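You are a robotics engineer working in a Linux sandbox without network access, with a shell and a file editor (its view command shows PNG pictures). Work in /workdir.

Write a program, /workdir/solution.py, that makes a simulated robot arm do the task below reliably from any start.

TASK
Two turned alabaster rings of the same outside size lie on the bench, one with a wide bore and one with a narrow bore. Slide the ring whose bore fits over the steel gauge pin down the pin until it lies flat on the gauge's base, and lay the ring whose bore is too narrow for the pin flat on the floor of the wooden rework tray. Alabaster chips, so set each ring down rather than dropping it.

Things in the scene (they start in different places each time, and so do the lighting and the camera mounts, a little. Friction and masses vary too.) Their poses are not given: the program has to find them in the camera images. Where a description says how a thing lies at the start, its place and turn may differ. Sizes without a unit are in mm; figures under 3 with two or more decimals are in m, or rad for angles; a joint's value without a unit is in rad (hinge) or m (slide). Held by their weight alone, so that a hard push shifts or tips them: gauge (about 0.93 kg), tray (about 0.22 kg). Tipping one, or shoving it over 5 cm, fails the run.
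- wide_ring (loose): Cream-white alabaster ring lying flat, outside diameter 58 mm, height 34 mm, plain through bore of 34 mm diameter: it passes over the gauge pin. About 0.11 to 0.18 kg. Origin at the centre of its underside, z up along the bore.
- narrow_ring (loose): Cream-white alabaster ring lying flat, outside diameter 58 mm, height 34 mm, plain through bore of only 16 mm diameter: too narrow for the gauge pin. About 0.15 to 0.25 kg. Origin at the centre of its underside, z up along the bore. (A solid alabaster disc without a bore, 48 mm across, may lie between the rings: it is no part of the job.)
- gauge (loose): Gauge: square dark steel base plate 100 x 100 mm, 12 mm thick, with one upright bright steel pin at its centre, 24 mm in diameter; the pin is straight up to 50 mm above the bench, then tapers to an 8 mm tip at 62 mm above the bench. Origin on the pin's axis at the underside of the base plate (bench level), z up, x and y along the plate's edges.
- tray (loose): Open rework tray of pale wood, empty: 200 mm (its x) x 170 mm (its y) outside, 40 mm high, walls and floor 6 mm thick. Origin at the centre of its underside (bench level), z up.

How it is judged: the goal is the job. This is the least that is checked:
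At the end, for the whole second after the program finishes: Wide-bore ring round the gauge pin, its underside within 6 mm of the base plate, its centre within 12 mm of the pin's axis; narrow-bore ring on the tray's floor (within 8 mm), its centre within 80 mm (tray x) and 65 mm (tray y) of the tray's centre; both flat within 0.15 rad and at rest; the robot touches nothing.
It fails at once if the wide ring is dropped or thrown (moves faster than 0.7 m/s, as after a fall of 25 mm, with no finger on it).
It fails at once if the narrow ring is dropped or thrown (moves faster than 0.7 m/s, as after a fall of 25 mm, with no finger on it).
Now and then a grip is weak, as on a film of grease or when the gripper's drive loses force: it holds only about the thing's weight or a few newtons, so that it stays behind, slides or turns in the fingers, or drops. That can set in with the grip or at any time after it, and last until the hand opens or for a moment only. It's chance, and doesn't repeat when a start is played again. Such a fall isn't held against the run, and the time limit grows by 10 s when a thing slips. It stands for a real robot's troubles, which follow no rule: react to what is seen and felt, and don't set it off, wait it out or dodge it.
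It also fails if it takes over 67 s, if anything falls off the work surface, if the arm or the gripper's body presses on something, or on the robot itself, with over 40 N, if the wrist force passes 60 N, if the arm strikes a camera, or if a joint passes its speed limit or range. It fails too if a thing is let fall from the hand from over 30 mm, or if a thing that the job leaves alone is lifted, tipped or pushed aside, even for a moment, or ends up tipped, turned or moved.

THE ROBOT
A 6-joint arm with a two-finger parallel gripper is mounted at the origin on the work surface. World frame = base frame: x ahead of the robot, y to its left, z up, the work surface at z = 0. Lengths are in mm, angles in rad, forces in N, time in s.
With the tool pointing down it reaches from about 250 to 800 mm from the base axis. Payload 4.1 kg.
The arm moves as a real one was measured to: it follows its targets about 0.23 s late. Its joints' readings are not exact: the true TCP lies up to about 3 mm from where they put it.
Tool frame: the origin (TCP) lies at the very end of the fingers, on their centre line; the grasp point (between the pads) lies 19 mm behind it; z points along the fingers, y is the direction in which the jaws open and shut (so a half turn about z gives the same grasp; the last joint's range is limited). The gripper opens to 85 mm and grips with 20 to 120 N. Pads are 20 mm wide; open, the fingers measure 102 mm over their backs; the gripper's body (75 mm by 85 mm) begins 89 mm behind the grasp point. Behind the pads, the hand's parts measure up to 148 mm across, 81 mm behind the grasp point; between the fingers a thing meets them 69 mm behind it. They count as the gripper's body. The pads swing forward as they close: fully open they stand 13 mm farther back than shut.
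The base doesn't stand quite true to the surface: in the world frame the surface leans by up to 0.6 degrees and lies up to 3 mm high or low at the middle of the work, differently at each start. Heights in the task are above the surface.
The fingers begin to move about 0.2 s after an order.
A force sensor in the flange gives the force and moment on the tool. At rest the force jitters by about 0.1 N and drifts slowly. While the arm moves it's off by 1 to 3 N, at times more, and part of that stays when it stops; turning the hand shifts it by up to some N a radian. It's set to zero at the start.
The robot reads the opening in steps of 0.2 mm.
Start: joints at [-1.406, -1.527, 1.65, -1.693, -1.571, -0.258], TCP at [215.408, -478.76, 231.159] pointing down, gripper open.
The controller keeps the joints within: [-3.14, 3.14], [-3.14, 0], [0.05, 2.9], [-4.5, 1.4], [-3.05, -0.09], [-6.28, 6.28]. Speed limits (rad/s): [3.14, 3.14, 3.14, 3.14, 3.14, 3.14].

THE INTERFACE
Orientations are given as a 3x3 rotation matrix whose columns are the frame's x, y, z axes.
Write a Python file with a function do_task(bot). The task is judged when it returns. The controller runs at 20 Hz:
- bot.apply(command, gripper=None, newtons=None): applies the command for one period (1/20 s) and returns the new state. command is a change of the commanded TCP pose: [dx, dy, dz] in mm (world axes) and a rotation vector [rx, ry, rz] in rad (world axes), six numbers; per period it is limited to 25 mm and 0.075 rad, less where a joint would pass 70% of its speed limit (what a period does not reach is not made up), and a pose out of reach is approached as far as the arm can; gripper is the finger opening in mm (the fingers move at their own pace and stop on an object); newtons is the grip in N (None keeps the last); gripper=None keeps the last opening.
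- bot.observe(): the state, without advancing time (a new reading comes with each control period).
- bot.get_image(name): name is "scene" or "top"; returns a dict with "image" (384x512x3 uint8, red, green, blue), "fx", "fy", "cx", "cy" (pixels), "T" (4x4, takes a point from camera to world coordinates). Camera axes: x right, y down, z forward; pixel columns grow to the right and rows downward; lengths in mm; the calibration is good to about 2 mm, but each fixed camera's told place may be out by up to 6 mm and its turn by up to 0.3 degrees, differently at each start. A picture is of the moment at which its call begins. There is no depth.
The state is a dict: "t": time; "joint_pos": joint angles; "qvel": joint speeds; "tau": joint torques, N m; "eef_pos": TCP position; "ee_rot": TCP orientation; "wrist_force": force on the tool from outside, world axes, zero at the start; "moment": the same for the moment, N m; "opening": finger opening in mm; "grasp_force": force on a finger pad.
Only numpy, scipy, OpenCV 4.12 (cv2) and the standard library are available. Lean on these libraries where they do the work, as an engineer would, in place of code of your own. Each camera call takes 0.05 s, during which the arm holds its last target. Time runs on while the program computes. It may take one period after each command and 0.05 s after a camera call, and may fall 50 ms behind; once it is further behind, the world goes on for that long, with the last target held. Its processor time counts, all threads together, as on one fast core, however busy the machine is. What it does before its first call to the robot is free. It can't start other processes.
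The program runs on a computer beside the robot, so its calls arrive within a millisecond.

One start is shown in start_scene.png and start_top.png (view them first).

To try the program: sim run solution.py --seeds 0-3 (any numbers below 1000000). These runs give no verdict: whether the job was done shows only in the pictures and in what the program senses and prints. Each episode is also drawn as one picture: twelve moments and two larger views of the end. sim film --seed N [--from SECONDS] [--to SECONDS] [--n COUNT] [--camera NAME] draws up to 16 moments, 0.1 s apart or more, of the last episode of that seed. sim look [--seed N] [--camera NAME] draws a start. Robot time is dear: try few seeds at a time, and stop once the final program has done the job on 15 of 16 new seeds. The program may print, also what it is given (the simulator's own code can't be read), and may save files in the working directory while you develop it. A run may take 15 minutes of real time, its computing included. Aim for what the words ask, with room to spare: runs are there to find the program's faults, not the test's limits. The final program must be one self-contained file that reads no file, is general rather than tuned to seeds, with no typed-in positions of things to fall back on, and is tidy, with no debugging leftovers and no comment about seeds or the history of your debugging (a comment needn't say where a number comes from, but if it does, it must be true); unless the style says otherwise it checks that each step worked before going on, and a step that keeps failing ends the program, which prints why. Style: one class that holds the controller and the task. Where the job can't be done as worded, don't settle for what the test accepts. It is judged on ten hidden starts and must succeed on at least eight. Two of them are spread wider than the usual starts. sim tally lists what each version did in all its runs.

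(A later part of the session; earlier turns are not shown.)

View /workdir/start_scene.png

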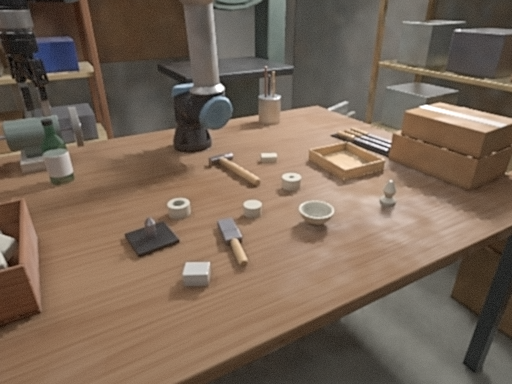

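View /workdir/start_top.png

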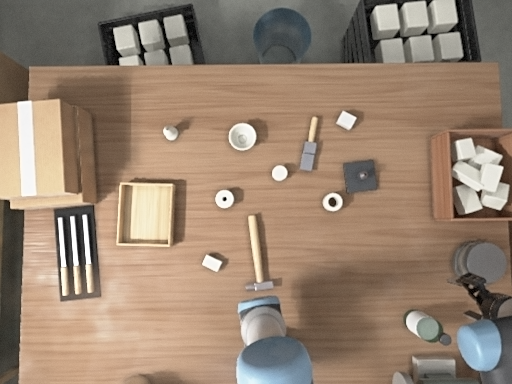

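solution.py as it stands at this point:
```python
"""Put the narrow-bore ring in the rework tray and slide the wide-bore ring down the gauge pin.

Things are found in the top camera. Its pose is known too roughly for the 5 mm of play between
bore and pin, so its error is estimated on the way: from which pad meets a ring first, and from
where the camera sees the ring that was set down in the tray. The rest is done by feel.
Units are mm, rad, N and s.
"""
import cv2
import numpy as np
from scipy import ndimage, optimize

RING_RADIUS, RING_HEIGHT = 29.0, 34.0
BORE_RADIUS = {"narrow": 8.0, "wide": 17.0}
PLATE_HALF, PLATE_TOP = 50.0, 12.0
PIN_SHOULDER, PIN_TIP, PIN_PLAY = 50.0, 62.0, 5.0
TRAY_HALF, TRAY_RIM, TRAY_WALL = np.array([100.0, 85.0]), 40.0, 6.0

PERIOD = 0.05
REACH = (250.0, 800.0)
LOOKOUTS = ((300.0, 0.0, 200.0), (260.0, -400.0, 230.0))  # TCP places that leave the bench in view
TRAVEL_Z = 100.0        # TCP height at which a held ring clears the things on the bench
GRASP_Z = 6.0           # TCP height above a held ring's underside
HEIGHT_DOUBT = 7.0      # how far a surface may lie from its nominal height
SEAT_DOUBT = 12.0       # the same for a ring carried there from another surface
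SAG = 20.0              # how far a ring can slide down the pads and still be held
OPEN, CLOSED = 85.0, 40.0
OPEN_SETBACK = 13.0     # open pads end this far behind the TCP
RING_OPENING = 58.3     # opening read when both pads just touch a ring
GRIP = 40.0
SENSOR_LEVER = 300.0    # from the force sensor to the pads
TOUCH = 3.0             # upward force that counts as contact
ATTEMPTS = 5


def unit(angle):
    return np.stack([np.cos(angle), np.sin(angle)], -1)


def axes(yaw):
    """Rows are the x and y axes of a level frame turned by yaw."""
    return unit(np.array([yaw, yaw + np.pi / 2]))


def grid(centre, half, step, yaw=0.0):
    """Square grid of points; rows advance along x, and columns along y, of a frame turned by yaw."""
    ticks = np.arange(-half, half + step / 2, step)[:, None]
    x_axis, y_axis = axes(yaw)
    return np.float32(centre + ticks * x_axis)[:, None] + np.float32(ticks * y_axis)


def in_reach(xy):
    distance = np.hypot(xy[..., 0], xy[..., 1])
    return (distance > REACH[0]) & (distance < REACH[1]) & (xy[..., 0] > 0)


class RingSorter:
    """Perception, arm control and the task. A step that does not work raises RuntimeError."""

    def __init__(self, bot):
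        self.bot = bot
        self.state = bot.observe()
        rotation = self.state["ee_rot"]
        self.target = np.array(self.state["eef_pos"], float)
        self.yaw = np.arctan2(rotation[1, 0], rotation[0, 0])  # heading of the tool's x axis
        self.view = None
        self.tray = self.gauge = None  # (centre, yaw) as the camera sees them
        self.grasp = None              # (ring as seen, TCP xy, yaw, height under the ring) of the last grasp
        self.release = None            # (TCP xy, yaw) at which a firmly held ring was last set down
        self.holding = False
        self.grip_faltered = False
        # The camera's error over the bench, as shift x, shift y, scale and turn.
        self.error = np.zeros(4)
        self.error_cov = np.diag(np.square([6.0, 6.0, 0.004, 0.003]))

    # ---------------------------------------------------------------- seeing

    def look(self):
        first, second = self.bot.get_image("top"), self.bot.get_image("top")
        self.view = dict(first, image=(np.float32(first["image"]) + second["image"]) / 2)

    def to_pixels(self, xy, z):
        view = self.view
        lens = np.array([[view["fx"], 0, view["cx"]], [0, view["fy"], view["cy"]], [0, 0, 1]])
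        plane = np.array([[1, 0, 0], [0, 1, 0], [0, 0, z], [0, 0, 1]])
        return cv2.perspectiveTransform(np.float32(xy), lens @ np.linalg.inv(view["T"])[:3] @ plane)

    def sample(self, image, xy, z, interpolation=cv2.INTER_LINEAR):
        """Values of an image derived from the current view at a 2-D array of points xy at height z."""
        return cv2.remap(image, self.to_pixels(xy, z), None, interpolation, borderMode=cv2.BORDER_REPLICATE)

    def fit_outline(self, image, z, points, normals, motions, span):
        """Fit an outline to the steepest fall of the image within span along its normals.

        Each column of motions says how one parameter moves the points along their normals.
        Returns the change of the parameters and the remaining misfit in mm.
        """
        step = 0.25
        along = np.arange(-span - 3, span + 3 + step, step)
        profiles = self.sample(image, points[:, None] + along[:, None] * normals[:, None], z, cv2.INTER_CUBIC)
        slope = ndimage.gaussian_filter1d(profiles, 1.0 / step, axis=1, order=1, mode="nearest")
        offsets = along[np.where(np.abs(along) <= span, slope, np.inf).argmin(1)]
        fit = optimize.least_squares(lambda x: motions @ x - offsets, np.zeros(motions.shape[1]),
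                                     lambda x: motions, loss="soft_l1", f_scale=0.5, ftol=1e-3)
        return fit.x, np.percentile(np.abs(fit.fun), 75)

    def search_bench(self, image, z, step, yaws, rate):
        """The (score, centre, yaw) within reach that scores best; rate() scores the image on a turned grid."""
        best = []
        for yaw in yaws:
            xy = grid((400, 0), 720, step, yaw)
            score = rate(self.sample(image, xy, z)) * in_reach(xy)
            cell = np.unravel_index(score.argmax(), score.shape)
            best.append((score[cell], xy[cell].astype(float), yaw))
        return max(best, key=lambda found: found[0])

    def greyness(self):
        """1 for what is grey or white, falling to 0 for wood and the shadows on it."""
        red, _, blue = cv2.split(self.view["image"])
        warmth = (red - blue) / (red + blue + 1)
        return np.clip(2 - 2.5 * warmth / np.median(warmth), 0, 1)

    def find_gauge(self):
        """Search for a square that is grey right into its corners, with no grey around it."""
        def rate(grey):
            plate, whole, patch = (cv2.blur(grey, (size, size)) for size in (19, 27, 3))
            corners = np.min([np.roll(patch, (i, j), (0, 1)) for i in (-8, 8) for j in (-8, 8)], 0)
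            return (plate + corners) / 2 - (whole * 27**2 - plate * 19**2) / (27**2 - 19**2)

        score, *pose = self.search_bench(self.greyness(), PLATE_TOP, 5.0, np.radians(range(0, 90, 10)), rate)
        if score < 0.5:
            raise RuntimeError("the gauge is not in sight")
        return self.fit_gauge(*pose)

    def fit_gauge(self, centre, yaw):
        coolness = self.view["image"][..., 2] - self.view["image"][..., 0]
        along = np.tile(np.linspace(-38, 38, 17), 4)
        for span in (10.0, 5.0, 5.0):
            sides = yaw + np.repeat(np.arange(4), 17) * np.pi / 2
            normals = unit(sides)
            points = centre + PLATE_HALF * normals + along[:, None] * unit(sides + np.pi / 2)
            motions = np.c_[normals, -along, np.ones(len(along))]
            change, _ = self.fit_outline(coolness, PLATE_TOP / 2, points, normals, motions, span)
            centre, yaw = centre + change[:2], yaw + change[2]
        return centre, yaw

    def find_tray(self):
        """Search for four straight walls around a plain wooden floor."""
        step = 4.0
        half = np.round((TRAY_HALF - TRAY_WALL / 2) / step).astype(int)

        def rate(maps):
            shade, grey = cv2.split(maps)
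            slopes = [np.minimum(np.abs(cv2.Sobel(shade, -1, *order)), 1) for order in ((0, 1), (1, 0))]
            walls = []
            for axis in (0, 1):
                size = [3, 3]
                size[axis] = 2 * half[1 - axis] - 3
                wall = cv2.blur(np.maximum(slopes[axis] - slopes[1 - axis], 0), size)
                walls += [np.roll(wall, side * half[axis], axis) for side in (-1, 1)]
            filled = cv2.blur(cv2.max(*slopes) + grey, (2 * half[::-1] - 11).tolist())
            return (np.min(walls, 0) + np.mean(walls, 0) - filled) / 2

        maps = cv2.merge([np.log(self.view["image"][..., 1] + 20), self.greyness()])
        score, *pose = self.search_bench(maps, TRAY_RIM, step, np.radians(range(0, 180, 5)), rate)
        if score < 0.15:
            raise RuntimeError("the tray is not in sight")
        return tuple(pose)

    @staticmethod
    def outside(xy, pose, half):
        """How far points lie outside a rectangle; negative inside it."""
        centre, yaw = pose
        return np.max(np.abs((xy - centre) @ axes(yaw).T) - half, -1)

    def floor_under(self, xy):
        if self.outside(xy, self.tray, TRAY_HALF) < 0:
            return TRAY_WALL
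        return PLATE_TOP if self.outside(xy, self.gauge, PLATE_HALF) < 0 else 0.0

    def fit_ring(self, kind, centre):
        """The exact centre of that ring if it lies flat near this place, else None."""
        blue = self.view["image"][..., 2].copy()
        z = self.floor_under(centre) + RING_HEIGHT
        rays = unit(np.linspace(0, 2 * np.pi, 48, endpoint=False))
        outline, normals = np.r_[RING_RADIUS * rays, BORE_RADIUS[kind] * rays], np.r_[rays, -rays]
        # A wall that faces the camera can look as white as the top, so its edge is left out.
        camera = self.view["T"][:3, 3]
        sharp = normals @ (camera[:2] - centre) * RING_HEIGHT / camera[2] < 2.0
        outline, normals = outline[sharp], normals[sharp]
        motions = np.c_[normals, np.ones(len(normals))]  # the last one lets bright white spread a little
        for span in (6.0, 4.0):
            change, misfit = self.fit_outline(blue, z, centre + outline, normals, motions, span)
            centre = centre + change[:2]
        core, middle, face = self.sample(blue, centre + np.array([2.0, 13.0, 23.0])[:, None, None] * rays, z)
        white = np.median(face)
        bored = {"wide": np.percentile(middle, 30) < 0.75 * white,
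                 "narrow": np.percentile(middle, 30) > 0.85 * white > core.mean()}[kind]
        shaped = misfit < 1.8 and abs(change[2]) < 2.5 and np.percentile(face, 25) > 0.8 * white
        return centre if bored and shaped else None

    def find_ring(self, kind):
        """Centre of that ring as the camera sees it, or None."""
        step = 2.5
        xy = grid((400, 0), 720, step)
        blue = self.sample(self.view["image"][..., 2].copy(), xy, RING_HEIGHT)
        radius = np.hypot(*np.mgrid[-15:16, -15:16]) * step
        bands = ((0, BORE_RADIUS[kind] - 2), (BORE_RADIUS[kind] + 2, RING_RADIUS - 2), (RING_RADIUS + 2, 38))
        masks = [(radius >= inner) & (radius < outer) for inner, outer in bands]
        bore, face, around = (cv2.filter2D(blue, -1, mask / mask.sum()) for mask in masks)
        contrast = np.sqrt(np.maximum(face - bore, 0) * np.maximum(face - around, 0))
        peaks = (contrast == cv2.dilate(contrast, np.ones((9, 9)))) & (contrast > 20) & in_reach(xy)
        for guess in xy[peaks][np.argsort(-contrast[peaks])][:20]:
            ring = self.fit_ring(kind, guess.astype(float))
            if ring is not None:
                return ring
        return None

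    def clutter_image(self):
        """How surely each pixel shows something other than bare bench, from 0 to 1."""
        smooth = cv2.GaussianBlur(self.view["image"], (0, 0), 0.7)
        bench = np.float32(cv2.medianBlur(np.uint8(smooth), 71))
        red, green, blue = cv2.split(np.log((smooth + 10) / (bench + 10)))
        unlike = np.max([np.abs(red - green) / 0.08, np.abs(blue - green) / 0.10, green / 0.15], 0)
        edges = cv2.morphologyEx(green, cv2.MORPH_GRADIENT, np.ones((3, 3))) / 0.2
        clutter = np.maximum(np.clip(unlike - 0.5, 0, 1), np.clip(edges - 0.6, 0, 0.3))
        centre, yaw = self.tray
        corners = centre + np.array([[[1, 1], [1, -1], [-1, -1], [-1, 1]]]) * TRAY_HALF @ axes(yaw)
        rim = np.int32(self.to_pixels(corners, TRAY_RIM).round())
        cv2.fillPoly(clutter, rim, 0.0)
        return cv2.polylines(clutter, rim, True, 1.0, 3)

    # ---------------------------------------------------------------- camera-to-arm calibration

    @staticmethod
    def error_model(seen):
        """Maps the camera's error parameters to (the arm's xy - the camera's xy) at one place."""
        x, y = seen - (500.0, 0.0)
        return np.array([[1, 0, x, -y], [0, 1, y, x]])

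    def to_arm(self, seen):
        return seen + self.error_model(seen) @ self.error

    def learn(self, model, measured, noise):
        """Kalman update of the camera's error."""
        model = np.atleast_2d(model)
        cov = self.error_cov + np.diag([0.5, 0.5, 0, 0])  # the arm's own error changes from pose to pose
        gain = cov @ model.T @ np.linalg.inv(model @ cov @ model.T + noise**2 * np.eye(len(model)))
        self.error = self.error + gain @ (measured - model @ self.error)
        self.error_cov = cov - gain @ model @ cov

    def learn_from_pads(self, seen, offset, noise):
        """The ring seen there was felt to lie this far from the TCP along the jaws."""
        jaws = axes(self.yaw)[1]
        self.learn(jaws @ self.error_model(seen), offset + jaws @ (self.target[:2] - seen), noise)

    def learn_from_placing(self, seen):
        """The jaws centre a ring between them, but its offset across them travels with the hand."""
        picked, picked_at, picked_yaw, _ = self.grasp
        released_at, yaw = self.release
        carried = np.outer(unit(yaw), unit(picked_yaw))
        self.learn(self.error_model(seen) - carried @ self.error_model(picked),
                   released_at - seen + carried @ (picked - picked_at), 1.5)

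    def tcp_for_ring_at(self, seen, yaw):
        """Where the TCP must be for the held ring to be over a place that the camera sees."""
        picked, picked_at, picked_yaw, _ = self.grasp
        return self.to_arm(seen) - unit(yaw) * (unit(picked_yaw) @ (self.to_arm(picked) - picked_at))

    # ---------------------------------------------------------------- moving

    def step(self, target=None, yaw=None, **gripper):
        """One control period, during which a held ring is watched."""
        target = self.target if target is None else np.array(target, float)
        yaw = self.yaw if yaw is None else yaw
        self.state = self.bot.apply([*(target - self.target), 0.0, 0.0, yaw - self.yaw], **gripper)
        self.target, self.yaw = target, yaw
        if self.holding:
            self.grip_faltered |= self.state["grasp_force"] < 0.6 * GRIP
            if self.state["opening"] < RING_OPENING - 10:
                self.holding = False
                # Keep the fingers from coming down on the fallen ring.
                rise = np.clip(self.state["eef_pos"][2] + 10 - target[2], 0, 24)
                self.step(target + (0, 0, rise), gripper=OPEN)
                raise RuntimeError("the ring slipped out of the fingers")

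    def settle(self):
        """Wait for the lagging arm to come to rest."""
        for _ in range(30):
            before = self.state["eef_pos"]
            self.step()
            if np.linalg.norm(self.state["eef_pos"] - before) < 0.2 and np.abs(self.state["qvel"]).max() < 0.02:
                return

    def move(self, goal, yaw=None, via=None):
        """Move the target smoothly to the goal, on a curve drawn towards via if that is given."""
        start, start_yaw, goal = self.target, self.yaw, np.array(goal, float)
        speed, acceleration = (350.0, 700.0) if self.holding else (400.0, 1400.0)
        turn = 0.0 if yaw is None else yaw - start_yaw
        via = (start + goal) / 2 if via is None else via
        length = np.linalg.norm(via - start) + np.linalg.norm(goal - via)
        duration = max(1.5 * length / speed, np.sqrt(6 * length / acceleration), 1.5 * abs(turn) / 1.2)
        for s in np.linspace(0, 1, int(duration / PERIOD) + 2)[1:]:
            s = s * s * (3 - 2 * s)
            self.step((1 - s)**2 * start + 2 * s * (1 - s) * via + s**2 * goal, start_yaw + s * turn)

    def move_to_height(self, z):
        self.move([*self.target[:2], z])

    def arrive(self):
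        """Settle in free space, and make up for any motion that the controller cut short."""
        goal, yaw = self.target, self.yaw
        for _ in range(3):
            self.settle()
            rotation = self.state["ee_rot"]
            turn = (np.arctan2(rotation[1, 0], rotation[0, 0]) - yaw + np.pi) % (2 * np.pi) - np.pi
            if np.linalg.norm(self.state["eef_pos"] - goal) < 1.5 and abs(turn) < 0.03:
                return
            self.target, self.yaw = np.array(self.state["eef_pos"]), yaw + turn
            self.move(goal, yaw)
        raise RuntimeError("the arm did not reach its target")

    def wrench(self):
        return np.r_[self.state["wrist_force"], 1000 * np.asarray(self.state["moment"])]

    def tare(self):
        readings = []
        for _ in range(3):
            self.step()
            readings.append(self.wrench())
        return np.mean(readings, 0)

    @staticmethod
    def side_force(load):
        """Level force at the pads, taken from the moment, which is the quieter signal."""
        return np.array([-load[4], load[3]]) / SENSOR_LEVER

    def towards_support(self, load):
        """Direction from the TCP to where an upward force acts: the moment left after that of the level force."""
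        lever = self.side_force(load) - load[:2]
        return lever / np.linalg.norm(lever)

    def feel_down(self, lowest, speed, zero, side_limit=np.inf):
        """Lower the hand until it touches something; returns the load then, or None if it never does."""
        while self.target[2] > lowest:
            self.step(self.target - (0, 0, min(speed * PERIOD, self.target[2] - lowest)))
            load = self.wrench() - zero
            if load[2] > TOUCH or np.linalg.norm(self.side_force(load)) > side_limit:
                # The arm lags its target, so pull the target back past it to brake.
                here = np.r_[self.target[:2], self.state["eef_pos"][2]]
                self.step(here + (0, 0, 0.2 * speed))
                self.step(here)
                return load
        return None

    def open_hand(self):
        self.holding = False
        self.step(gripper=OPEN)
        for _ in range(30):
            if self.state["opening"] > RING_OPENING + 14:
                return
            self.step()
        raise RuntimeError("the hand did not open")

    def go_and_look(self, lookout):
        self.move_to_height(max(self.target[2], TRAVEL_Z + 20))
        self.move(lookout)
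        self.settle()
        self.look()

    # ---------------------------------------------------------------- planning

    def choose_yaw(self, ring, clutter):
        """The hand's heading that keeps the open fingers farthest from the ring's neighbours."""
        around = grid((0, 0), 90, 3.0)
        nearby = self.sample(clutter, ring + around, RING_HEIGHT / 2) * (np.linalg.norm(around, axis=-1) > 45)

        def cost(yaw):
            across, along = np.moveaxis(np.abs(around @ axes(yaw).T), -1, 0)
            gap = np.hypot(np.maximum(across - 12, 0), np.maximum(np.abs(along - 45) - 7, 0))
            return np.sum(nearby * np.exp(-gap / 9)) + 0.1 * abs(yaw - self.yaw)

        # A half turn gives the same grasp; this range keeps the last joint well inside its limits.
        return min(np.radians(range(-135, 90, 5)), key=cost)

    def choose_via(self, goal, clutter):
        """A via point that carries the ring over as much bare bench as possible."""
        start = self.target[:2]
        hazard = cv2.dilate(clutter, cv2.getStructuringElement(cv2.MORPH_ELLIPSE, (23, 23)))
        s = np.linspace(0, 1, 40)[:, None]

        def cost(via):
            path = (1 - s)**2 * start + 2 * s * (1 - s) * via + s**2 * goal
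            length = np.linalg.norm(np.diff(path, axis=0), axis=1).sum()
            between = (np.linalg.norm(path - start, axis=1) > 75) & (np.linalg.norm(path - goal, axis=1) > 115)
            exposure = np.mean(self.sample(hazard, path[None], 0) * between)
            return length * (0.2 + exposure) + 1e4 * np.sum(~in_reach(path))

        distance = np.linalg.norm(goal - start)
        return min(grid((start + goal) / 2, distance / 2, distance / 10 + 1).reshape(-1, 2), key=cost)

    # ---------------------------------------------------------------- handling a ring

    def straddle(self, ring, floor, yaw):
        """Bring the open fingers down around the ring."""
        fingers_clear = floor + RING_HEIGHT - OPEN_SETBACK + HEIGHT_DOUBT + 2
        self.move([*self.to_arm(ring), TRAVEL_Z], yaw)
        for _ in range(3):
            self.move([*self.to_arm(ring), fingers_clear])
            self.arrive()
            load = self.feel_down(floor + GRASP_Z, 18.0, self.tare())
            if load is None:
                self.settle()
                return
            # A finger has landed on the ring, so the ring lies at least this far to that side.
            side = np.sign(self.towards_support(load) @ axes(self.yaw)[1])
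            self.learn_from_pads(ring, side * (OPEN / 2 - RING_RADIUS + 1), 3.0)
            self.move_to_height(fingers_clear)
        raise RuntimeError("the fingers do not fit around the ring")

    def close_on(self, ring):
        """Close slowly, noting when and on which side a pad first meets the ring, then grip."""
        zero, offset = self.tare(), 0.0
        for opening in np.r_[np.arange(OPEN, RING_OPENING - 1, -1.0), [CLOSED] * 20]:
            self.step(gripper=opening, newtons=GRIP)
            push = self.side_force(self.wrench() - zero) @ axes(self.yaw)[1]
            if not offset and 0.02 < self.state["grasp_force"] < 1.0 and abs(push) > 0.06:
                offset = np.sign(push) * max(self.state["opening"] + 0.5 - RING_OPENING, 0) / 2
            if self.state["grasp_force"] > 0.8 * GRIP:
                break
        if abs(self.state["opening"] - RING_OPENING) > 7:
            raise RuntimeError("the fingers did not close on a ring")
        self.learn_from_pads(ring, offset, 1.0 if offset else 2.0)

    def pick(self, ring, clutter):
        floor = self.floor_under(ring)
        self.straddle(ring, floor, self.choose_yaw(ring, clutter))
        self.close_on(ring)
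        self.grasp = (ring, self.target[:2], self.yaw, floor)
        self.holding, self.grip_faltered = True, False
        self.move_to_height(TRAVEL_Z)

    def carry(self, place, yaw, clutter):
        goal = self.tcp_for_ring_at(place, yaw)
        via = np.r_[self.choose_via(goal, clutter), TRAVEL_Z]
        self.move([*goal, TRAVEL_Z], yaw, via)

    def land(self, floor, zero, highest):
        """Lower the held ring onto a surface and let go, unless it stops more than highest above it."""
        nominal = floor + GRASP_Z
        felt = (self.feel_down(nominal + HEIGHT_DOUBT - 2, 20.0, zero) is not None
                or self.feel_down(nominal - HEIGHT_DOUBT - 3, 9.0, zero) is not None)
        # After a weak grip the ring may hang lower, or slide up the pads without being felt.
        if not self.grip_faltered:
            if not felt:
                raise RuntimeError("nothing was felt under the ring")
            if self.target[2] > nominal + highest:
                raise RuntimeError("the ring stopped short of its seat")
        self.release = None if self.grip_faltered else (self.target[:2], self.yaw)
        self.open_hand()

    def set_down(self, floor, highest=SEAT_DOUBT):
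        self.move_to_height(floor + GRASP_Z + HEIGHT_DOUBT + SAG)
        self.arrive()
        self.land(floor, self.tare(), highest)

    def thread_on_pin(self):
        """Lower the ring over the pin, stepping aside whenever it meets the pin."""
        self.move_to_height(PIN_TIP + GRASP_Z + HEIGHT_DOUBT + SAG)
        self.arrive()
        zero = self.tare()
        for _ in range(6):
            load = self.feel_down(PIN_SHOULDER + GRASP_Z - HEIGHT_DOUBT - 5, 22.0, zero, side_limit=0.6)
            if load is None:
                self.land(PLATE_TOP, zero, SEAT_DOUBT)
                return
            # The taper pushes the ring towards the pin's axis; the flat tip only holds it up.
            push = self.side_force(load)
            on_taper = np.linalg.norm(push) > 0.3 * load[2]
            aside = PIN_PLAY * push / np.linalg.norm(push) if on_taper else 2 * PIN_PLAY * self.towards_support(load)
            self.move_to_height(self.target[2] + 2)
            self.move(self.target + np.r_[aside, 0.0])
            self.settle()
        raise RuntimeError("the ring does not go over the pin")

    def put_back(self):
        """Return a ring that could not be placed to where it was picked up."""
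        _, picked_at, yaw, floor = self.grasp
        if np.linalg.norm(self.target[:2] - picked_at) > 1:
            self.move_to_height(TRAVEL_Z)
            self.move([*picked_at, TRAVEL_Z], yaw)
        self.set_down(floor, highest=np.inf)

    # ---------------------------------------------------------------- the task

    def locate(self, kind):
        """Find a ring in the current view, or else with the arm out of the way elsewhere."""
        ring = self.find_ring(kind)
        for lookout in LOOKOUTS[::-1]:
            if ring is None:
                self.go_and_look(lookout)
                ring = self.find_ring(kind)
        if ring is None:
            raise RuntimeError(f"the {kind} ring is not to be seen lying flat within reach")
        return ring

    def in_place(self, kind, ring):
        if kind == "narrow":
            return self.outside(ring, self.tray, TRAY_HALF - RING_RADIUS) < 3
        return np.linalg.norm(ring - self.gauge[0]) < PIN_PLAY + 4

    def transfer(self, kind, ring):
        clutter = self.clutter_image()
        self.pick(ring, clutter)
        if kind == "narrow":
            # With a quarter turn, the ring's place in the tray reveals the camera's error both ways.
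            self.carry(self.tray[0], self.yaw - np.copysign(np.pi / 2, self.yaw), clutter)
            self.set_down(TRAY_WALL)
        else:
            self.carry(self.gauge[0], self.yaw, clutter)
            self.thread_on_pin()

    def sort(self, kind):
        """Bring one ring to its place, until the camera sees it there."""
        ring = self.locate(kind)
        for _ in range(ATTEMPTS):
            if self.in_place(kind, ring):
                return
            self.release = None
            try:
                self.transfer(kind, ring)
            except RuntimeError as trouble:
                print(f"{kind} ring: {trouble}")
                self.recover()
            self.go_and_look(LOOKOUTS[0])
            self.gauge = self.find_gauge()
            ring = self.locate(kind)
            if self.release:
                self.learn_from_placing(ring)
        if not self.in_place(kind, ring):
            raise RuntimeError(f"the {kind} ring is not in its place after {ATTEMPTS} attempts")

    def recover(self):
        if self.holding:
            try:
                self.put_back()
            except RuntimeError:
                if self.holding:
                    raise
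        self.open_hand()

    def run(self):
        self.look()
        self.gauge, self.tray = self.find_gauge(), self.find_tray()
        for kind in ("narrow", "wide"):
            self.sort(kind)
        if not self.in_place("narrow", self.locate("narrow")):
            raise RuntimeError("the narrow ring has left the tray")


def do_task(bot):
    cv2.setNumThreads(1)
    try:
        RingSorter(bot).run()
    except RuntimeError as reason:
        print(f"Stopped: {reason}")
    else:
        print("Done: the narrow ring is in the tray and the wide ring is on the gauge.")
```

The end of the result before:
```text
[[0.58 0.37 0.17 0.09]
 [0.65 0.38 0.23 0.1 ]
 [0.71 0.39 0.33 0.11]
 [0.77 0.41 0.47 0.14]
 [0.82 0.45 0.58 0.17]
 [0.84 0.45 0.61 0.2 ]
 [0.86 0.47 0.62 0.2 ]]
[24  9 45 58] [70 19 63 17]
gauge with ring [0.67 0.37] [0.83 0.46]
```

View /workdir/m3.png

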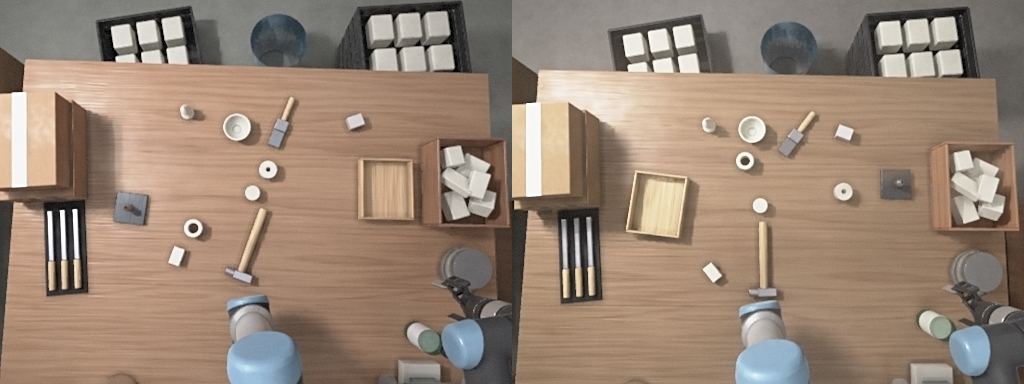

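```bash
cd /workdir; python3 - <<'E'
s=open('solution.py').read()
def between(a,b,new):
    global s
    i=s.index(a); j=s.index(b,i); s=s[:i]+new+s[j:]
between("    def greyness","    def find_gauge",'''    def bench_colour(self):
        """The view with the things on the bench filtered out."""
        return np.float32(cv2.medianBlur(np.uint8(self.view["image"]), 71))

    def greyness(self):
        """1 for what is grey or white, falling to 0 for wood and the shadows on it."""
        warmth, bench = ((rgb[..., 0] - rgb[..., 2]) / (rgb[..., 0] + rgb[..., 2] + 1)
                         for rgb in (self.view["image"], self.bench_colour()))
        return np.clip(2 - 2.5 * warmth / np.maximum(bench, 0.05), 0, 1)

''')
s=s.replace("return (plate + corners) / 2 - (whole","return np.minimum(plate, corners) - (whole").replace("if score < 0.5:","if score < 0.4:")
s=s.replace("for i in (-8, 8) for j in (-8, 8)","for i in (-7, 7) for j in (-7, 7)").replace("(19, 27, 3)","(19, 27, 5)")
s=s.replace("""        bench = np.float32(cv2.medianBlur(np.uint8(smooth), 71))
""","").replace("(smooth + 10) / (bench + 10)","(smooth + 10) / (self.bench_colour() + 10)")
s=s.replace("""        def rate(maps):
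            shade, grey = cv2.split(maps)
""","        def rate(shade):\n").replace("cv2.max(*slopes) + grey,","cv2.max(*slopes),").replace("""maps = cv2.merge([np.log(self.view["image"][..., 1] + 20), self.greyness()])""","""shade = np.log(self.view["image"][..., 1] + 20)""").replace("search_bench(maps,","search_bench(shade,").replace("around a plain wooden floor","around a plain floor")
open('solution.py','w').write(s)
E
python3 t8.py
```

```text
[[0.7  0.37 0.29 0.14]
 [0.74 0.39 0.33 0.16]
 [0.76 0.4  0.41 0.17]
 [0.79 0.43 0.5  0.22]
 [0.82 0.47 0.58 0.25]
 [0.84 0.49 0.62 0.26]
 [0.84 0.51 0.66 0.28]]
[73 65 51 33] [71 17 41 15]
gauge with ring [0.69 0.36] [0.84 0.46]
```

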